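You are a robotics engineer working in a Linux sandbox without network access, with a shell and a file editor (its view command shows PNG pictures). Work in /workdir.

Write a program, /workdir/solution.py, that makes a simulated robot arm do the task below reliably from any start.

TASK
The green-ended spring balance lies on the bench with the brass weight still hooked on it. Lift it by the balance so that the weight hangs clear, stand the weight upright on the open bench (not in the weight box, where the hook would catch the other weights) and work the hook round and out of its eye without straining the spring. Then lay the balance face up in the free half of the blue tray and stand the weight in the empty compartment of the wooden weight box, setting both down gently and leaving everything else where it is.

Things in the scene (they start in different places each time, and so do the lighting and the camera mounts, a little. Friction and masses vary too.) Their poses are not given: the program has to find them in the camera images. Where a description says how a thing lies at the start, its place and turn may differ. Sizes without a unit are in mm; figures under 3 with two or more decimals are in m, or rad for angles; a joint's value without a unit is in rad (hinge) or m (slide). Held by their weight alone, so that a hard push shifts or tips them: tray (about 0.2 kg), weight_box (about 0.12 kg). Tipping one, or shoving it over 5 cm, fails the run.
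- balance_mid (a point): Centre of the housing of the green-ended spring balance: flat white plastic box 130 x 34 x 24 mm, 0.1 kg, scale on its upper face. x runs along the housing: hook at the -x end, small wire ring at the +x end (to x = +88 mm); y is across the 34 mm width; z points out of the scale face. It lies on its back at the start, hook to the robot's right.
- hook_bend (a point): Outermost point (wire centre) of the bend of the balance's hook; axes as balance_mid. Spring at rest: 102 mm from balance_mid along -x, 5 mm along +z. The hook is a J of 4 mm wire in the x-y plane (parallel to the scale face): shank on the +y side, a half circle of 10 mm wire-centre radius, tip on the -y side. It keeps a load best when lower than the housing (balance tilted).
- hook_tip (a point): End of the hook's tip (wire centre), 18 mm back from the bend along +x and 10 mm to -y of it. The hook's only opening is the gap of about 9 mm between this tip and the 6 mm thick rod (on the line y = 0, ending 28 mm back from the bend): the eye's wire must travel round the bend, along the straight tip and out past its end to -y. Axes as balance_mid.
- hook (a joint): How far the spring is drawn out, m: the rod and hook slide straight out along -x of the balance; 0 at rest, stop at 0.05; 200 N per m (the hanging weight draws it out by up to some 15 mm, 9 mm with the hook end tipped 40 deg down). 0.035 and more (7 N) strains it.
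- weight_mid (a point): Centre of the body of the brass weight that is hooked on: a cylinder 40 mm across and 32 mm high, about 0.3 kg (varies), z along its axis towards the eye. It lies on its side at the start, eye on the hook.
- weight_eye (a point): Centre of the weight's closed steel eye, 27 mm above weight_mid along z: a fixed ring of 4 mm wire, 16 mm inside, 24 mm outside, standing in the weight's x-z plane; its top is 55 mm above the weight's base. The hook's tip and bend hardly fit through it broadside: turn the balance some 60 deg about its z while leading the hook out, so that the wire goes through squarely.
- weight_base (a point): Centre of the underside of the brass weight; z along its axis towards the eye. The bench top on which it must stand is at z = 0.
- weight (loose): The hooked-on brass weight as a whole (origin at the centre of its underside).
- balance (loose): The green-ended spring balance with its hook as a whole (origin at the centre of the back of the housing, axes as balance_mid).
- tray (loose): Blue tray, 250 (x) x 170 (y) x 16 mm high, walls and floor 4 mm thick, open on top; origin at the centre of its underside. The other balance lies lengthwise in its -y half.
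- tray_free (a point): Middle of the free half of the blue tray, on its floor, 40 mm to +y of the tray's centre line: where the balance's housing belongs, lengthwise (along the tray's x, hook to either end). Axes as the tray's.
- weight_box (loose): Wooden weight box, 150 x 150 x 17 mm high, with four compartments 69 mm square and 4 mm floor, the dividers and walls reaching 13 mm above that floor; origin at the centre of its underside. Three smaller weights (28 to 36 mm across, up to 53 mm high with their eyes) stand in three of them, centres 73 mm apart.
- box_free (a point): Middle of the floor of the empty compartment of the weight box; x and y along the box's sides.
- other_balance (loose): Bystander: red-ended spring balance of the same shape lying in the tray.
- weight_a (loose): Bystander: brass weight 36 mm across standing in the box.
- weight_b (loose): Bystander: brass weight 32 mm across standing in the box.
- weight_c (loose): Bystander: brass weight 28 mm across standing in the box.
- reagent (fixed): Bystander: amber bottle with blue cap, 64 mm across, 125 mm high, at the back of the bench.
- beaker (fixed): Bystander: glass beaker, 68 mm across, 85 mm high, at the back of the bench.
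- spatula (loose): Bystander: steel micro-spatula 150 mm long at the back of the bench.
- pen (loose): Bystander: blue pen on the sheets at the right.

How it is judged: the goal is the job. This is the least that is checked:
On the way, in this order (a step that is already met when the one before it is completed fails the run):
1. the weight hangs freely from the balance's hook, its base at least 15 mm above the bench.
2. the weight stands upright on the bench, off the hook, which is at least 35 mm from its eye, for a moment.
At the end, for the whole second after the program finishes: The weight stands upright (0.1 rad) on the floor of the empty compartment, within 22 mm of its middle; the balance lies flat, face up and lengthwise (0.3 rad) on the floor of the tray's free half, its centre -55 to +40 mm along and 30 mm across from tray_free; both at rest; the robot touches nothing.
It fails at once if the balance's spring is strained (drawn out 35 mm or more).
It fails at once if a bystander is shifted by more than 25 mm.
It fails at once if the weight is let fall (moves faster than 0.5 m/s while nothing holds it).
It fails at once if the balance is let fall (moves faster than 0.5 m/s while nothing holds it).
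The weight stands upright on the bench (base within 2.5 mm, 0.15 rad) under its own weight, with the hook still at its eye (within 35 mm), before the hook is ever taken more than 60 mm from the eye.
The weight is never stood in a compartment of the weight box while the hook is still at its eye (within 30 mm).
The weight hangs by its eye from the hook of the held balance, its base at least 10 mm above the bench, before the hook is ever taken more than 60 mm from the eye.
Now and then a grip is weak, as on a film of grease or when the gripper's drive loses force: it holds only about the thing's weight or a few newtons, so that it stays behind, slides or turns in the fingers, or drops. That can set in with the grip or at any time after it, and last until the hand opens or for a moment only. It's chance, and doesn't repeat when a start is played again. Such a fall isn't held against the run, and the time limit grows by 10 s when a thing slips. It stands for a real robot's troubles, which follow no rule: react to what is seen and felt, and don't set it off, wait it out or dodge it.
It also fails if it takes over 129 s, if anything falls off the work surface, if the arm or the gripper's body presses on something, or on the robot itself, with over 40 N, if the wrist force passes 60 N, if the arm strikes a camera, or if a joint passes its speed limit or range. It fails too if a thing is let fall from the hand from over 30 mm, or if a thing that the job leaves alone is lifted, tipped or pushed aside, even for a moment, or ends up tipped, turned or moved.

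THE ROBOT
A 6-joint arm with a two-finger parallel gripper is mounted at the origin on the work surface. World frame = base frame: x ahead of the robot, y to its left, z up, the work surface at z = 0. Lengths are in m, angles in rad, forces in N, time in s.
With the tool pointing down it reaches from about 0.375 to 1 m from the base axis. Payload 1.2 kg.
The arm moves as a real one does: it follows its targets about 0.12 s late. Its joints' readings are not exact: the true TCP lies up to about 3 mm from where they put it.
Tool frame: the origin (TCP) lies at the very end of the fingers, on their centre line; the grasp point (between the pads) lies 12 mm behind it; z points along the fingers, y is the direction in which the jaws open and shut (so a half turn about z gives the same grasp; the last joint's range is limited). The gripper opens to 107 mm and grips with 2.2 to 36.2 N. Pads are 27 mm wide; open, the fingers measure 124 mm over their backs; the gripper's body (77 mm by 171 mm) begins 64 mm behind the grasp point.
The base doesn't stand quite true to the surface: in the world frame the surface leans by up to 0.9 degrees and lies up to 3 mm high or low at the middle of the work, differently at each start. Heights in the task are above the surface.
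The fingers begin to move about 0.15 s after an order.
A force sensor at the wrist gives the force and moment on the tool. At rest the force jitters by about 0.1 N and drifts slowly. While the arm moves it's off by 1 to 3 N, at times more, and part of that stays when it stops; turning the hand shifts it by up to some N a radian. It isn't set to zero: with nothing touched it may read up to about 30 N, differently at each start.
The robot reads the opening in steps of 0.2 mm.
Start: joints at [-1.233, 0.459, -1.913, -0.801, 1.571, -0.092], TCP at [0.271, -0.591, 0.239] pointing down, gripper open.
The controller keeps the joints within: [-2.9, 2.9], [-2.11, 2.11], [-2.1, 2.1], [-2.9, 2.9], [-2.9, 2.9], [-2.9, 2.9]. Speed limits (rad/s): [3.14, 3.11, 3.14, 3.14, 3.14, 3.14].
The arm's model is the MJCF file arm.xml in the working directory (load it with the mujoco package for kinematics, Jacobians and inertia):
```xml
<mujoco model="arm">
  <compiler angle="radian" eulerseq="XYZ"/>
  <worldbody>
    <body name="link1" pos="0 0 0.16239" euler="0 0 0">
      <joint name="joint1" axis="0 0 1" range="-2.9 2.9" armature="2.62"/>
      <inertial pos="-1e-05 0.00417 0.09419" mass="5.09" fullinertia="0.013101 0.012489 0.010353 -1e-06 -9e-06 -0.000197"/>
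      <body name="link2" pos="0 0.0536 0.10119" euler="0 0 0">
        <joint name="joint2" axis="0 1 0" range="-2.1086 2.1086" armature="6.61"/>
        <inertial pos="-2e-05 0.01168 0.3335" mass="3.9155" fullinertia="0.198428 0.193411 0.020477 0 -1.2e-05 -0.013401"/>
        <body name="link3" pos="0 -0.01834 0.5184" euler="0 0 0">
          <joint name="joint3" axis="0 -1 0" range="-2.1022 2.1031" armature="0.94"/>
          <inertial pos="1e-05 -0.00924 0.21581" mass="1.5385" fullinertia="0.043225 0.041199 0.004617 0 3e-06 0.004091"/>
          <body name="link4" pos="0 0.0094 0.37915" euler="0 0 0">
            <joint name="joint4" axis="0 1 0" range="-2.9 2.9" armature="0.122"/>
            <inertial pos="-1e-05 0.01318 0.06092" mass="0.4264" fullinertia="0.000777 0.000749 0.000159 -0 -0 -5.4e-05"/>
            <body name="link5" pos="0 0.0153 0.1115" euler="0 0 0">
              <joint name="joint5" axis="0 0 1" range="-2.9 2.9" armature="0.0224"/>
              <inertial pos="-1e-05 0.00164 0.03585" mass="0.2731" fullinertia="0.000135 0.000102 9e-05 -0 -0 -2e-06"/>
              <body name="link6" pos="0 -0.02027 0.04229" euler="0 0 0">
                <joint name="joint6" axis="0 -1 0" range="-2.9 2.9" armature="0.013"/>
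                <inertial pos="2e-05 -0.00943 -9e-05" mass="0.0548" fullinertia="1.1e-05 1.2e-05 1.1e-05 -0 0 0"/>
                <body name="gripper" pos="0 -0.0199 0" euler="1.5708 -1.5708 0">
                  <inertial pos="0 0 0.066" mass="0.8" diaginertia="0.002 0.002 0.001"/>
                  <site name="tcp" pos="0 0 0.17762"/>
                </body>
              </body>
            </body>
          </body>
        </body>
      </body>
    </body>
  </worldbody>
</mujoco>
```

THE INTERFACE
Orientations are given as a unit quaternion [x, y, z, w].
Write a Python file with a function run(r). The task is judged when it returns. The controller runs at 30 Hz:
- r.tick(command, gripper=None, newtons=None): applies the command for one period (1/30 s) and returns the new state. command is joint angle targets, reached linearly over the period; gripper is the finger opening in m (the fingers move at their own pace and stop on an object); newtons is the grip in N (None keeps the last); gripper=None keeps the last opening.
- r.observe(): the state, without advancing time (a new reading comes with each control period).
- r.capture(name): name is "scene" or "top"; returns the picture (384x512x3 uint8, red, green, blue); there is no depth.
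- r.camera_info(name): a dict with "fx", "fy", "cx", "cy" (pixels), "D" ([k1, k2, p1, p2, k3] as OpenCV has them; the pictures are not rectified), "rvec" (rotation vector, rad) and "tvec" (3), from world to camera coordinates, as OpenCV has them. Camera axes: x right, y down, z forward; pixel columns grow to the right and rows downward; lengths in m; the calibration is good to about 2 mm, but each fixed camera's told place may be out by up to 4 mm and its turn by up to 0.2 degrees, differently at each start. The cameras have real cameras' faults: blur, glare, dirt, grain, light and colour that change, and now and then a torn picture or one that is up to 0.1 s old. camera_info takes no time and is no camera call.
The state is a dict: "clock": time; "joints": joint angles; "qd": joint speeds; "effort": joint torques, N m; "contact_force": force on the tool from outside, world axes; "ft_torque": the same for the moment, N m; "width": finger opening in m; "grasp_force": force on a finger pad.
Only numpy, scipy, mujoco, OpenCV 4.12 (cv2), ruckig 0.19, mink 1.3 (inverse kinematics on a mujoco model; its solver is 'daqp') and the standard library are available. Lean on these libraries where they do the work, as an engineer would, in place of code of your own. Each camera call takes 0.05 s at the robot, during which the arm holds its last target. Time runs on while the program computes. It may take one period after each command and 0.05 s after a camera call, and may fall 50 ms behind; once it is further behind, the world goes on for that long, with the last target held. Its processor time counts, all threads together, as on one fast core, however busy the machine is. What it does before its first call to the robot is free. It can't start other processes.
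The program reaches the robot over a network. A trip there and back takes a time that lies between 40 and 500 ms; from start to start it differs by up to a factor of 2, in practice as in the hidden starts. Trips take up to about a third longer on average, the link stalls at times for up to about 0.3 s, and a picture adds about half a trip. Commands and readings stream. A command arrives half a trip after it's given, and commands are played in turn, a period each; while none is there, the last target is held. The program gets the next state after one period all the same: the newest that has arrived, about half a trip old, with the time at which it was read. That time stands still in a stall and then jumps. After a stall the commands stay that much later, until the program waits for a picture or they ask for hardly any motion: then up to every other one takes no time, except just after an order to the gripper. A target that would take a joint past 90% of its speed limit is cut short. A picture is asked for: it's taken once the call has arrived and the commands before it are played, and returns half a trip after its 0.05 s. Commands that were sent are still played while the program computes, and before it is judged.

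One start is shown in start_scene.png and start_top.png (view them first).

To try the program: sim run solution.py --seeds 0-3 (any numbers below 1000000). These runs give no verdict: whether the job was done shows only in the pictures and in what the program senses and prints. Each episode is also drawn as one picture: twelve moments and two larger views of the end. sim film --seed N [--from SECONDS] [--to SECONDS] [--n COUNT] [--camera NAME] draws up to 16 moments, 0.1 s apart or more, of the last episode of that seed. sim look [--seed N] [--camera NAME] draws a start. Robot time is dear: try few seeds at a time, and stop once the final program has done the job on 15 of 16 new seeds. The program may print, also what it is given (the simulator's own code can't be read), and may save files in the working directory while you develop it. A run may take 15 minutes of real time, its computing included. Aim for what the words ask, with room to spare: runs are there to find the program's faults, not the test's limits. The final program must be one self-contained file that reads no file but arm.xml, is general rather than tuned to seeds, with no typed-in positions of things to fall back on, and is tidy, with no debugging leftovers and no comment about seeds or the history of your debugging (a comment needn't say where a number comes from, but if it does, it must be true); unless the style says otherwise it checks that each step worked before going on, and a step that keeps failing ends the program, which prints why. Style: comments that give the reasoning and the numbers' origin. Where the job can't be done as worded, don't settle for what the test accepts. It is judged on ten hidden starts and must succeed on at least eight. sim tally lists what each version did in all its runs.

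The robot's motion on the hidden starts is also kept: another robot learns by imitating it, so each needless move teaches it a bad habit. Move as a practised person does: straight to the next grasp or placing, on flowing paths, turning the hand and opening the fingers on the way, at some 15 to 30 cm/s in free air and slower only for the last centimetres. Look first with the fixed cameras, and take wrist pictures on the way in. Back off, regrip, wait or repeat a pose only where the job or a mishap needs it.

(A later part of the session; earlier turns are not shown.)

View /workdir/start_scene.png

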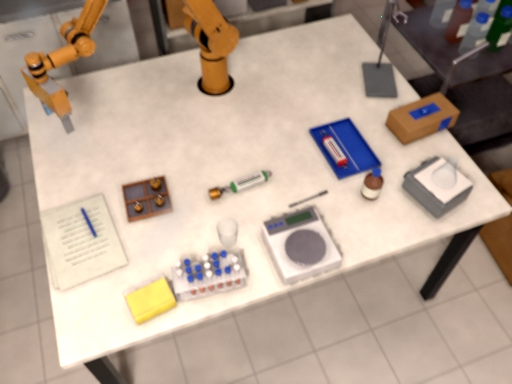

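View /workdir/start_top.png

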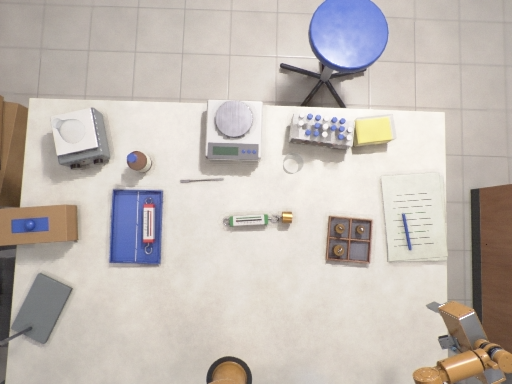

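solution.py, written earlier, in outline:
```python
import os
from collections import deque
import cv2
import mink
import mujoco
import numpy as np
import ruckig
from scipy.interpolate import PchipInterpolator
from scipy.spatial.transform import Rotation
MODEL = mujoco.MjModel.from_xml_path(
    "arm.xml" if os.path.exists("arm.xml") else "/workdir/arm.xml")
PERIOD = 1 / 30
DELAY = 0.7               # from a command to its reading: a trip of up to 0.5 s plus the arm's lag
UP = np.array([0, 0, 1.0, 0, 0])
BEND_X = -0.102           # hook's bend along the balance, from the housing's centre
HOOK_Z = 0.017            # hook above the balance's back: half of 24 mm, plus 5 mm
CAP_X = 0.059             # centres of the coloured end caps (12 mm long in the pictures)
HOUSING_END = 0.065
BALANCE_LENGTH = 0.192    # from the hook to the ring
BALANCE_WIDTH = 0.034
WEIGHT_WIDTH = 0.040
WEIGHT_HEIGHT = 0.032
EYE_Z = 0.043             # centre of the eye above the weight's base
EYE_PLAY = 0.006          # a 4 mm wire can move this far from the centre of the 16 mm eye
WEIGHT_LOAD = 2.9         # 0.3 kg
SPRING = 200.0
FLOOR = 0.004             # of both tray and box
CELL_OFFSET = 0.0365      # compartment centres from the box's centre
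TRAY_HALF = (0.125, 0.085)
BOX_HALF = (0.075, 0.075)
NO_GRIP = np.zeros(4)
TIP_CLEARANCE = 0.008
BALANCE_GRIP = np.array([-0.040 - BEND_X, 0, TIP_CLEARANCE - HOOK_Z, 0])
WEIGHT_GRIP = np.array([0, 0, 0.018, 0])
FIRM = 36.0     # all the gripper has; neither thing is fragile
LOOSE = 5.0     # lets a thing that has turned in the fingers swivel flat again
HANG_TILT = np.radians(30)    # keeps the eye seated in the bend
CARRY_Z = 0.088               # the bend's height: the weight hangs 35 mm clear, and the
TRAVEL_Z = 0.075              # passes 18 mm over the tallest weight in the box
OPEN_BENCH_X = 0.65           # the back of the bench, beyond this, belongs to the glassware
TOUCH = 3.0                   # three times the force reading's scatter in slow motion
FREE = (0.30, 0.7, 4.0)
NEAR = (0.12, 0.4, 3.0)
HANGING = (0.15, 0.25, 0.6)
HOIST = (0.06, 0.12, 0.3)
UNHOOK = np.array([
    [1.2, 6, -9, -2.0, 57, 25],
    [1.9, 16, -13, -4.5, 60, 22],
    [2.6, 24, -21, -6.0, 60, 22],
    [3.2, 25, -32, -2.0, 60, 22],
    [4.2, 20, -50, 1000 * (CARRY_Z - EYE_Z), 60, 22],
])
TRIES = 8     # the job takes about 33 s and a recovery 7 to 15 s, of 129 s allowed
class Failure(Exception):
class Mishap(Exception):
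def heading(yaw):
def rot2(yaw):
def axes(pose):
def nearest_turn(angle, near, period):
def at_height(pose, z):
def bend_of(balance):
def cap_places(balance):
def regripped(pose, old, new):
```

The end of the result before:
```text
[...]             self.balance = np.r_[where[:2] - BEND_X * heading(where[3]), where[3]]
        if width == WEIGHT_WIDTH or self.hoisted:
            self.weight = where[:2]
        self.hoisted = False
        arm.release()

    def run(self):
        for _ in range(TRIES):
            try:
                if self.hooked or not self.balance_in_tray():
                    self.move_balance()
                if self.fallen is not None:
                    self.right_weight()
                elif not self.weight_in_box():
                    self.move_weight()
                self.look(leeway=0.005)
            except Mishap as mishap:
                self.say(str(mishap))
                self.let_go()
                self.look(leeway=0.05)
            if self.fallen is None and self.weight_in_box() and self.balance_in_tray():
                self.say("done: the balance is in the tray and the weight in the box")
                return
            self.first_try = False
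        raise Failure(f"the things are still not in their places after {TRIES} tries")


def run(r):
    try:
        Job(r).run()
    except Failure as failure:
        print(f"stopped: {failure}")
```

```bash
cd /workdir; cat > dev/sweep.py <<'E'
import sys; sys.path[:0]=['/workdir','/workdir/dev']
import solution as S, numpy as np, pickle, glob, io, contextlib, multiprocessing as mp
np.set_printoptions(precision=2,suppress=True,linewidth=200)
INFO=pickle.load(open(glob.glob('/workdir/data/cap_*')[0],'rb'))['info']
class R:
    def __init__(s): s.q=np.array([-1.233,0.459,-1.913,-0.801,1.571,-0.092]); s.Q=[]
    def observe(s): return dict(clock=len(s.Q)/30,joints=s.q,contact_force=np.zeros(3),width=.037,grasp_force=30)
    def tick(s,q,**k): s.q=q; s.Q.append(q); return s.observe()
    def camera_info(s,n): return INFO[n]
def fd(s,path,v,depth,rise):
    s.follow(path); s.follow(S.Path(s.pose).to(s.pose-.009*S.UP,S.NEAR)); return s.pose
S.Arm.feel_down=fd; S.Arm.load=lambda s:4
st=S.Arm.step
def step(s,p):
    st(s,p); s.err=max(getattr(s,'err',0),np.linalg.norm(s.tool_task.compute_error(s.model)))
S.Arm.step=step
class J(S.Job):
    def survey(s): return s.robot.lay
    def check_seated(s): return True
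    def view(s,c=0): return None
    def locate(s,*a,**k): return s.balance
    def locate_weight(s,*a): pass
    def camera_error(s): return np.zeros(2)
def one(k):
    g=np.random.default_rng(k); u=g.uniform
    while 1:
        b=np.array([u(.38,.68),u(-.11,.17),u(1.1,2.9)]); w=b[:2]-.128*S.heading(b[2]); left=g.random()<.5
        tray=np.array([u(.40,.65),u(.22,.44) if left else u(-.42,-.2),u(-.25,.25)]); box=np.array([u(.42,.64),u(-.42,-.2) if left else u(.24,.44),u(0,6.28)])
        P=b[:2]+np.linspace(-.145,.09,12)[:,None]*S.heading(b[2])
        if min(S.distance_from(tray,S.TRAY_HALF,P).min(),S.distance_from(box,S.BOX_HALF,P).min())>.03 and w[0]<.68: break
    r=R(); r.lay=(b,w,box,tray); msg=''
    with contextlib.redirect_stdout(io.StringIO()):
        try: j=J(r); j.run()
        except S.Failure as f: msg=str(f)
    Q=np.array(r.Q or [r.q,r.q]); return k,msg,getattr(j.arm,'err',0),abs(np.diff(Q,axis=0)).max()*30,abs(Q).max(0),b,tray,box,float(j.room(j.weight)) 
with mp.Pool(4) as p: O=p.map(one,range(300))
for o in O:
    if o[1] or o[2]>.003 or o[3]>2.3: print(o[0],o[1],round(o[2],3),round(o[3],2),*o[4:8])
print(len(O),sum(bool(o[1]) for o in O),np.max([o[4] for o in O],0))
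E
OMP_NUM_THREADS=1 python dev/sweep.py
cat > dev/fold.py <<'E'
import sys; sys.path[:0]=['/workdir']
import solution as S, numpy as np
def run(r):
    a=S.Arm(r); a.swing_in(np.array([.55,0,.16,1.0,0]),S.NO_GRIP)
    for q5 in(-1.57,-2.1,-1.1):
        for q4 in(2.5,2.7,2.8,2.88):
            q0=a.q.copy(); q=q0.copy(); q[3]=q4; q[4]=q5
            for u in np.linspace(0,1,24): a.send(q0+(q-q0)*u*u*(3-2*u))
            a.wait(.6); print(q5,q4,(a.state['joints']-q)[3:5].round(3),a.state['effort'][3:5].round(1),(a.force()-a.unloaded).round(1))
E
sim run dev/fold.py --seeds 1
```

```text
0 the tray is out of reach 0.0 1.52 [1.23 1.08 1.91 2.38 2.09 1.66] [ 0.57 -0.03  1.17] [0.6  0.42 0.05] [ 0.58 -0.3   5.87]
3 the balance is out of reach 0 0.0 [1.23 0.46 1.91 0.8  1.57 0.09] [ 0.41 -0.04  2.54] [ 0.42 -0.32 -0.01] [0.46 0.39 0.71]
4 there is no room on the bench to stand the weight 0 1.24 [1.23 1.1  1.91 2.34 1.57 2.8 ] [0.54 0.07 2.79] [ 0.47 -0.22 -0.  ] [0.57 0.34 1.36]
6 the tray is out of reach 0.0 1.48 [1.23 1.12 1.91 2.71 2.06 2.26] [ 0.54 -0.01  1.76] [0.65 0.36 0.09] [ 0.49 -0.27  0.77]
13 there is no room on the bench to stand the weight 0 1.2 [1.23 1.01 1.91 2.17 1.57 2.79] [0.45 0.11 2.86] [ 0.58 -0.2  -0.23] [0.55 0.43 0.74]
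18 the tray is out of reach 0.0 1.42 [1.23 1.01 1.91 2.41 2.08 1.91] [0.5  0.09 1.61] [0.64 0.34 0.07] [ 0.55 -0.32  0.77]
21 the balance is out of reach 0 0.0 [1.23 0.46 1.91 0.8  1.57 0.09] [0.44 0.08 2.89] [ 0.61  0.37 -0.14] [ 0.46 -0.21  2.14]
27 the tray is out of reach 0.0 1.48 [1.23 1.11 1.91 2.51 2.09 1.84] [ 0.59 -0.02  1.32] [ 0.63  0.39 -0.24] [ 0.46 -0.36  5.92]
33 there is no room on the bench to stand the weight 0 1.29 [1.23 1.07 1.91 2.28 1.57 2.78] [0.51 0.05 2.73] [0.55 0.3  0.13] [ 0.54 -0.38  3.24]
35 the balance is out of reach 0 0.0 [1.23 0.46 1.91 0.8  1.57 0.09] [0.48 0.02 2.78] [ 0.42 -0.42 -0.02] [0.62 0.4  5.68]
36 the balance is out of reach 0 0.0 [1.23 0.46 1.91 0.8  1.57 0.09] [0.43 0.   2.71] [0.57 0.33 0.02] [ 0.61 -0.37  0.89]
38 the tray is out of reach 0.0 1.51 [1.23 1.12 1.91 2.75 2.01 2.76] [ 0.53 -0.04  2.4 ] [ 0.63 -0.41  0.17] [0.53 0.33 3.04]
56 the tray is out of reach 0.0 1.35 [1.23 1.07 2.05 2.67 2.   2.79] [0.39 0.06 2.68] [ 0.61  0.44 -0.07] [ 0.46 -0.36  4.5 ]
57 the balance is out of reach 0 0.0 [1.23 0.46 1.91 0.8  1.57 0.09] [0.44 0.03 2.81] [ 0.54 -0.28 -0.21] [0.48 0.35 3.1 ]
58 the balance is out of reach 0 0.0 [1.23 0.46 1.91 0.8  1.57 0.09] [ 0.54 -0.03  2.81] [0.47 0.34 0.22] [ 0.61 -0.32  1.3 ]
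62 the tray is out of reach 0.0 1.3 [1.23 1.14 1.91 2.75 2.03 2.59] [0.56 0.1  2.51] [0.57 0.42 0.01] [ 0.61 -0.24  1.48]
65 the tray is out of reach 0.0 1.47 [1.23 0.96 2.08 2.37 2.06 2.24] [0.39 0.04 1.77] [ 0.64  0.35 -0.11] [ 0.43 -0.39  0.07]
75 the tray is out of reach 0.0 1.32 [1.23 1.   1.91 2.15 2.08 1.28] [0.5  0.12 1.14] [0.65 0.44 0.16] [ 0.61 -0.33  4.19]
81 the balance is out of reach 0 0.0 [1.23 0.46 1.91 0.8  1.57 0.09] [ 0.51 -0.05  2.74] [ 0.51 -0.31 -0.02] [0.44 0.3  0.28]
85 the tray is out of reach 0.0 1.5 [1.23 0.99 2.08 2.46 2.05 2.4 ] [0.39 0.02 1.93] [ 0.62  0.39 -0.13] [ 0.57 -0.38  3.3 ]
87 the tray is out of reach 0.0 1.69 [1.23 1.24 1.91 2.68 2.09 1.85] [ 0.66 -0.11  1.19] [0.62 0.38 0.03] [ 0.47 -0.41  2.5 ]
91 the tray is out of reach 0.0 1.28 [1.23 1.11 1.91 2.74 2.02 2.63] [0.46 0.14 2.57] [ 0.61  0.42 -0.11] [ 0.62 -0.33  3.6 ]
94 there is no room on the bench to stand the weight 0 1.17 [1.23 1.1  1.91 2.34 1.57 2.6 ] [0.53 0.12 2.67] [0.52 0.3  0.01] [ 0.46 -0.38  2.09]
100 the tray is out of reach 0.0 1.42 [1.23 1.19 1.91 2.74 2.07 2.  ] [0.63 0.06 1.62] [0.64 0.35 0.15] [ 0.62 -0.27  1.19]
101 the tray is out of reach 0.0 1.4 [1.23 1.2  1.91 2.67 2.06 2.26] [0.62 0.08 1.95] [ 0.62  0.35 -0.05] [ 0.5  -0.28  2.18]
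116 there is no room on the bench to stand the weight 0 1.16 [1.23 0.99 1.93 2.13 1.57 2.69] [0.43 0.14 2.82] [ 0.53 -0.29 -0.1 ] [0.54 0.3  3.15]
119 the balance is out of reach 0 0.0 [1.23 0.46 1.91 0.8  1.57 0.09] [ 0.53 -0.07  2.68] [0.42 0.39 0.15] [ 0.51 -0.34  5.89]
124 the balance is out of reach 0 0.0 [1.23 0.46 1.91 0.8  1.57 0.09] [ 0.48 -0.07  2.88] [0.58 0.33 0.08] [ 0.57 -0.41  0.38]
127 the tray is out of reach 0.0 1.35 [1.23 1.08 2.02 2.69 2.   2.78] [0.41 0.06 2.56] [0.64 0.38 0.15] [ 0.47 -0.3   3.48]
129 the balance is out of reach 0 0.0 [1.23 0.46 1.91 0.8  1.57 0.09] [ 0.5  -0.04  2.72] [ 0.59 -0.25  0.2 ] [0.5  0.42 1.8 ]
130 the tray is out of reach 0.0 1.3 [1.23 1.11 1.91 2.71 2.03 2.6 ] [0.5  0.1  2.36] [ 0.64  0.33 -0.01] [ 0.49 -0.25  5.02]
135 the balance is out of reach 0 0.0 [1.23 0.46 1.91 0.8  1.57 0.09] [ 0.54 -0.03  2.72] [ 0.46 -0.38  0.2 ] [0.53 0.41 3.7 ]
145 the balance is out of reach 0 0.0 [1.23 0.46 1.91 0.8  1.57 0.09] [ 0.56 -0.03  2.67] [ 0.62  0.37 -0.11] [ 0.59 -0.36  5.72]
152 the tray is out of reach 0.0 1.33 [1.23 1.19 1.91 2.49 2.08 1.33] [0.64 0.11 1.16] [ 0.59  0.39 -0.19] [ 0.44 -0.31  2.37]
166 the tray is out of reach 0.0 1.41 [1.23 1.04 1.91 2.54 2.06 2.15] [0.48 0.16 1.95] [ 0.64 -0.42 -0.25] [0.53 0.39 3.87]
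168 the balance is out of reach 0 0.0 [1.23 0.46 1.91 0.8  1.57 0.09] [ 0.46 -0.1   2.57] [ 0.55 -0.34 -0.2 ] [0.53 0.26 2.67]
170 there is no room on the bench to stand the weight 0 1.35 [1.23 0.95 2.02 2.04 1.57 2.63] [0.41 0.06 2.57] [ 0.55  0.26 -0.05] [ 0.51 -0.36  5.36]
176 the tray is out of reach 0.0 1.41 [1.23 0.99 1.93 2.3  2.09 1.78] [0.49 0.07 1.45] [0.64 0.43 0.1 ] [ 0.49 -0.3   0.45]
184 there is no room on the bench to stand the weight 0 1.36 [1.23 0.93 2.06 1.99 1.57 2.74] [0.39 0.05 2.68] [ 0.6  -0.37 -0.05] [0.51 0.29 4.45]
192 the tray is out of reach 0.0 1.35 [1.23 1.08 1.91 2.3  2.09 1.41] [0.58 0.06 1.12] [ 0.64  0.36 -0.12] [ 0.56 -0.39  1.75]
195 the balance is out of reach 0 0.0 [1.23 0.46 1.91 0.8  1.57 0.09] [ 0.39 -0.09  2.51] [ 0.55  0.26 -0.17] [ 0.56 -0.29  4.02]
205 the tray is out of reach 0.0 1.54 [1.23 1.04 1.99 2.58 2.04 2.44] [ 0.43 -0.    1.96] [ 0.59  0.44 -0.02] [ 0.63 -0.34  0.12]
220 the balance is out of reach 0 0.0 [1.23 0.46 1.91 0.8  1.57 0.09] [ 0.47 -0.04  2.6 ] [0.59 0.41 0.18] [ 0.47 -0.29  5.25]
221 the balance is out of reach 0 0.0 [1.23 0.46 1.91 0.8  1.57 0.09] [ 0.52 -0.04  2.72] [ 0.48 -0.23 -0.1 ] [0.46 0.26 4.08]
223 there is no room on the bench to stand the weight 0 1.15 [1.23 0.95 2.02 2.04 1.57 2.67] [0.38 0.15 2.84] [ 0.52 -0.4   0.17] [0.55 0.33 0.41]
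229 the tray is out of reach 0.0 1.73 [1.23 1.12 1.91 2.74 2.01 2.71] [ 0.52 -0.11  2.16] [ 0.64 -0.42  0.13] [0.44 0.31 2.03]
230 the balance is out of reach 0 0.0 [1.23 0.46 1.91 0.8  1.57 0.09] [0.38 0.03 2.75] [ 0.5  -0.22  0.24] [0.62 0.31 5.66]
231 the tray is out of reach 0.0 1.4 [1.23 1.02 1.91 2.29 2.09 1.67] [0.5  0.13 1.48] [ 0.63  0.35 -0.12] [ 0.61 -0.33  5.53]
238 there is no room on the bench to stand the weight 0 1.15 [1.23 1.07 1.91 2.29 1.57 2.71] [0.5  0.13 2.82] [ 0.61 -0.27  0.07] [0.5  0.38 2.73]
247 there is no room on the bench to stand the weight 0 1.36 [1.23 1.05 1.91 2.25 1.57 2.69] [0.5  0.03 2.58] [ 0.44 -0.37 -0.02] [0.5  0.29 5.43]
251 the tray is out of reach 0.0 1.25 [1.23 1.16 1.91 2.73 2.01 2.71] [0.56 0.12 2.63] [ 0.64  0.4  -0.18] [ 0.53 -0.3   0.91]
252 there is no room on the bench to stand the weight 0 1.31 [1.23 1.11 1.91 2.36 1.57 2.63] [0.55 0.04 2.55] [ 0.51 -0.3   0.13] [0.47 0.25 3.21]
265 the balance is out of reach 0 0.0 [1.23 0.46 1.91 0.8  1.57 0.09] [ 0.47 -0.08  2.55] [ 0.6  -0.38 -0.23] [0.52 0.29 1.28]
266 the balance is out of reach 0 0.0 [1.23 0.46 1.91 0.8  1.57 0.09] [0.44 0.02 2.74] [ 0.48  0.29 -0.08] [ 0.6  -0.32  2.78]
271 the tray is out of reach 0.0 1.42 [1.23 1.11 1.91 2.56 2.08 1.94] [0.58 0.03 1.5 ] [0.65 0.39 0.  ] [ 0.46 -0.37  4.02]
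275 the tray is out of reach 0.0 1.33 [1.23 1.22 1.91 2.53 2.08 1.32] [0.66 0.11 1.16] [ 0.62  0.4  -0.03] [ 0.48 -0.39  2.03]
279 the balance is out of reach 0 0.0 [1.23 0.46 1.91 0.8  1.57 0.09] [0.56 0.03 2.81] [ 0.61  0.22 -0.03] [ 0.57 -0.28  4.97]
285 the balance is out of reach 0 0.0 [1.23 0.46 1.91 0.8  1.57 0.09] [ 0.39 -0.04  2.83] [ 0.48  0.42 -0.13] [ 0.59 -0.29  4.58]
290 the balance is out of reach 0 0.0 [1.23 0.46 1.91 0.8  1.57 0.09] [ 0.4  -0.05  2.79] [0.63 0.28 0.14] [ 0.43 -0.34  0.33]
293 the tray is out of reach 0.0 1.42 [1.23 1.13 1.91 2.59 2.08 1.87] [0.59 0.13 1.64] [ 0.63  0.42 -0.17] [ 0.51 -0.28  3.33]
295 the balance is out of reach 0 0.0 [1.23 0.46 1.91 0.8  1.57 0.09] [ 0.42 -0.09  2.83] [ 0.45 -0.35 -0.03] [0.59 0.28 3.72]
300 61 [1.23 1.35 2.08 2.81 2.09 2.8 ]
seed 1: ran (21.84 s)
  peaks (forces smoothed over 0.04 s; joint_speed as a share of its limit): {'wrist_N': 1.13, 'joint_speed': 0.59}
  printed:
    -1.57 2.5 [ 0. -0.] [1.7 0.1] [-0.4  0.2 -0. ]
    -1.57 2.7 [-0.  0.] [2.3 0.1] [-0.4  0.3 -0.1]
    -1.57 2.8 [-0.  0.] [2.3 0. ] [-0.3  0.2 -0. ]
    -1.57 2.88 [-0.  0.] [2.3 0. ] [-0.3  0.1 -0. ]
    -2.1 2.5 [0. 0.] [ 1.7 -0.5] [-0.1  0.  -0.1]
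    -2.1 2.7 [-0. -0.] [ 2.3 -0.5] [-0.4 -0.2 -0.5]
    -2.1 2.8 [-0. -0.] [ 2.3 -0.4] [-0.3 -0.  -0.1]
    -2.1 2.88 [-0. -0.] [ 2.3 -0.3] [-0.3  0.2 -0.4]
    -1.1 2.5 [ 0.001 -0.001] [1.7 0.5] [-0.5  0.   0.2]
    -1.1 2.7 [-0.  0.] [2.3 0.4] [ 0.1  0.1 -0.1]
    -1.1 2.8 [-0.  0.] [2.3 0.4] [0.2 0.1 0.1]
    -1.1 2.88 [-0.  0.] [2.3 0.3] [-0.2  0.3 -0.1]
seed 1 drawn, picture: /workdir/pics/film_56_1.png
1 run
```

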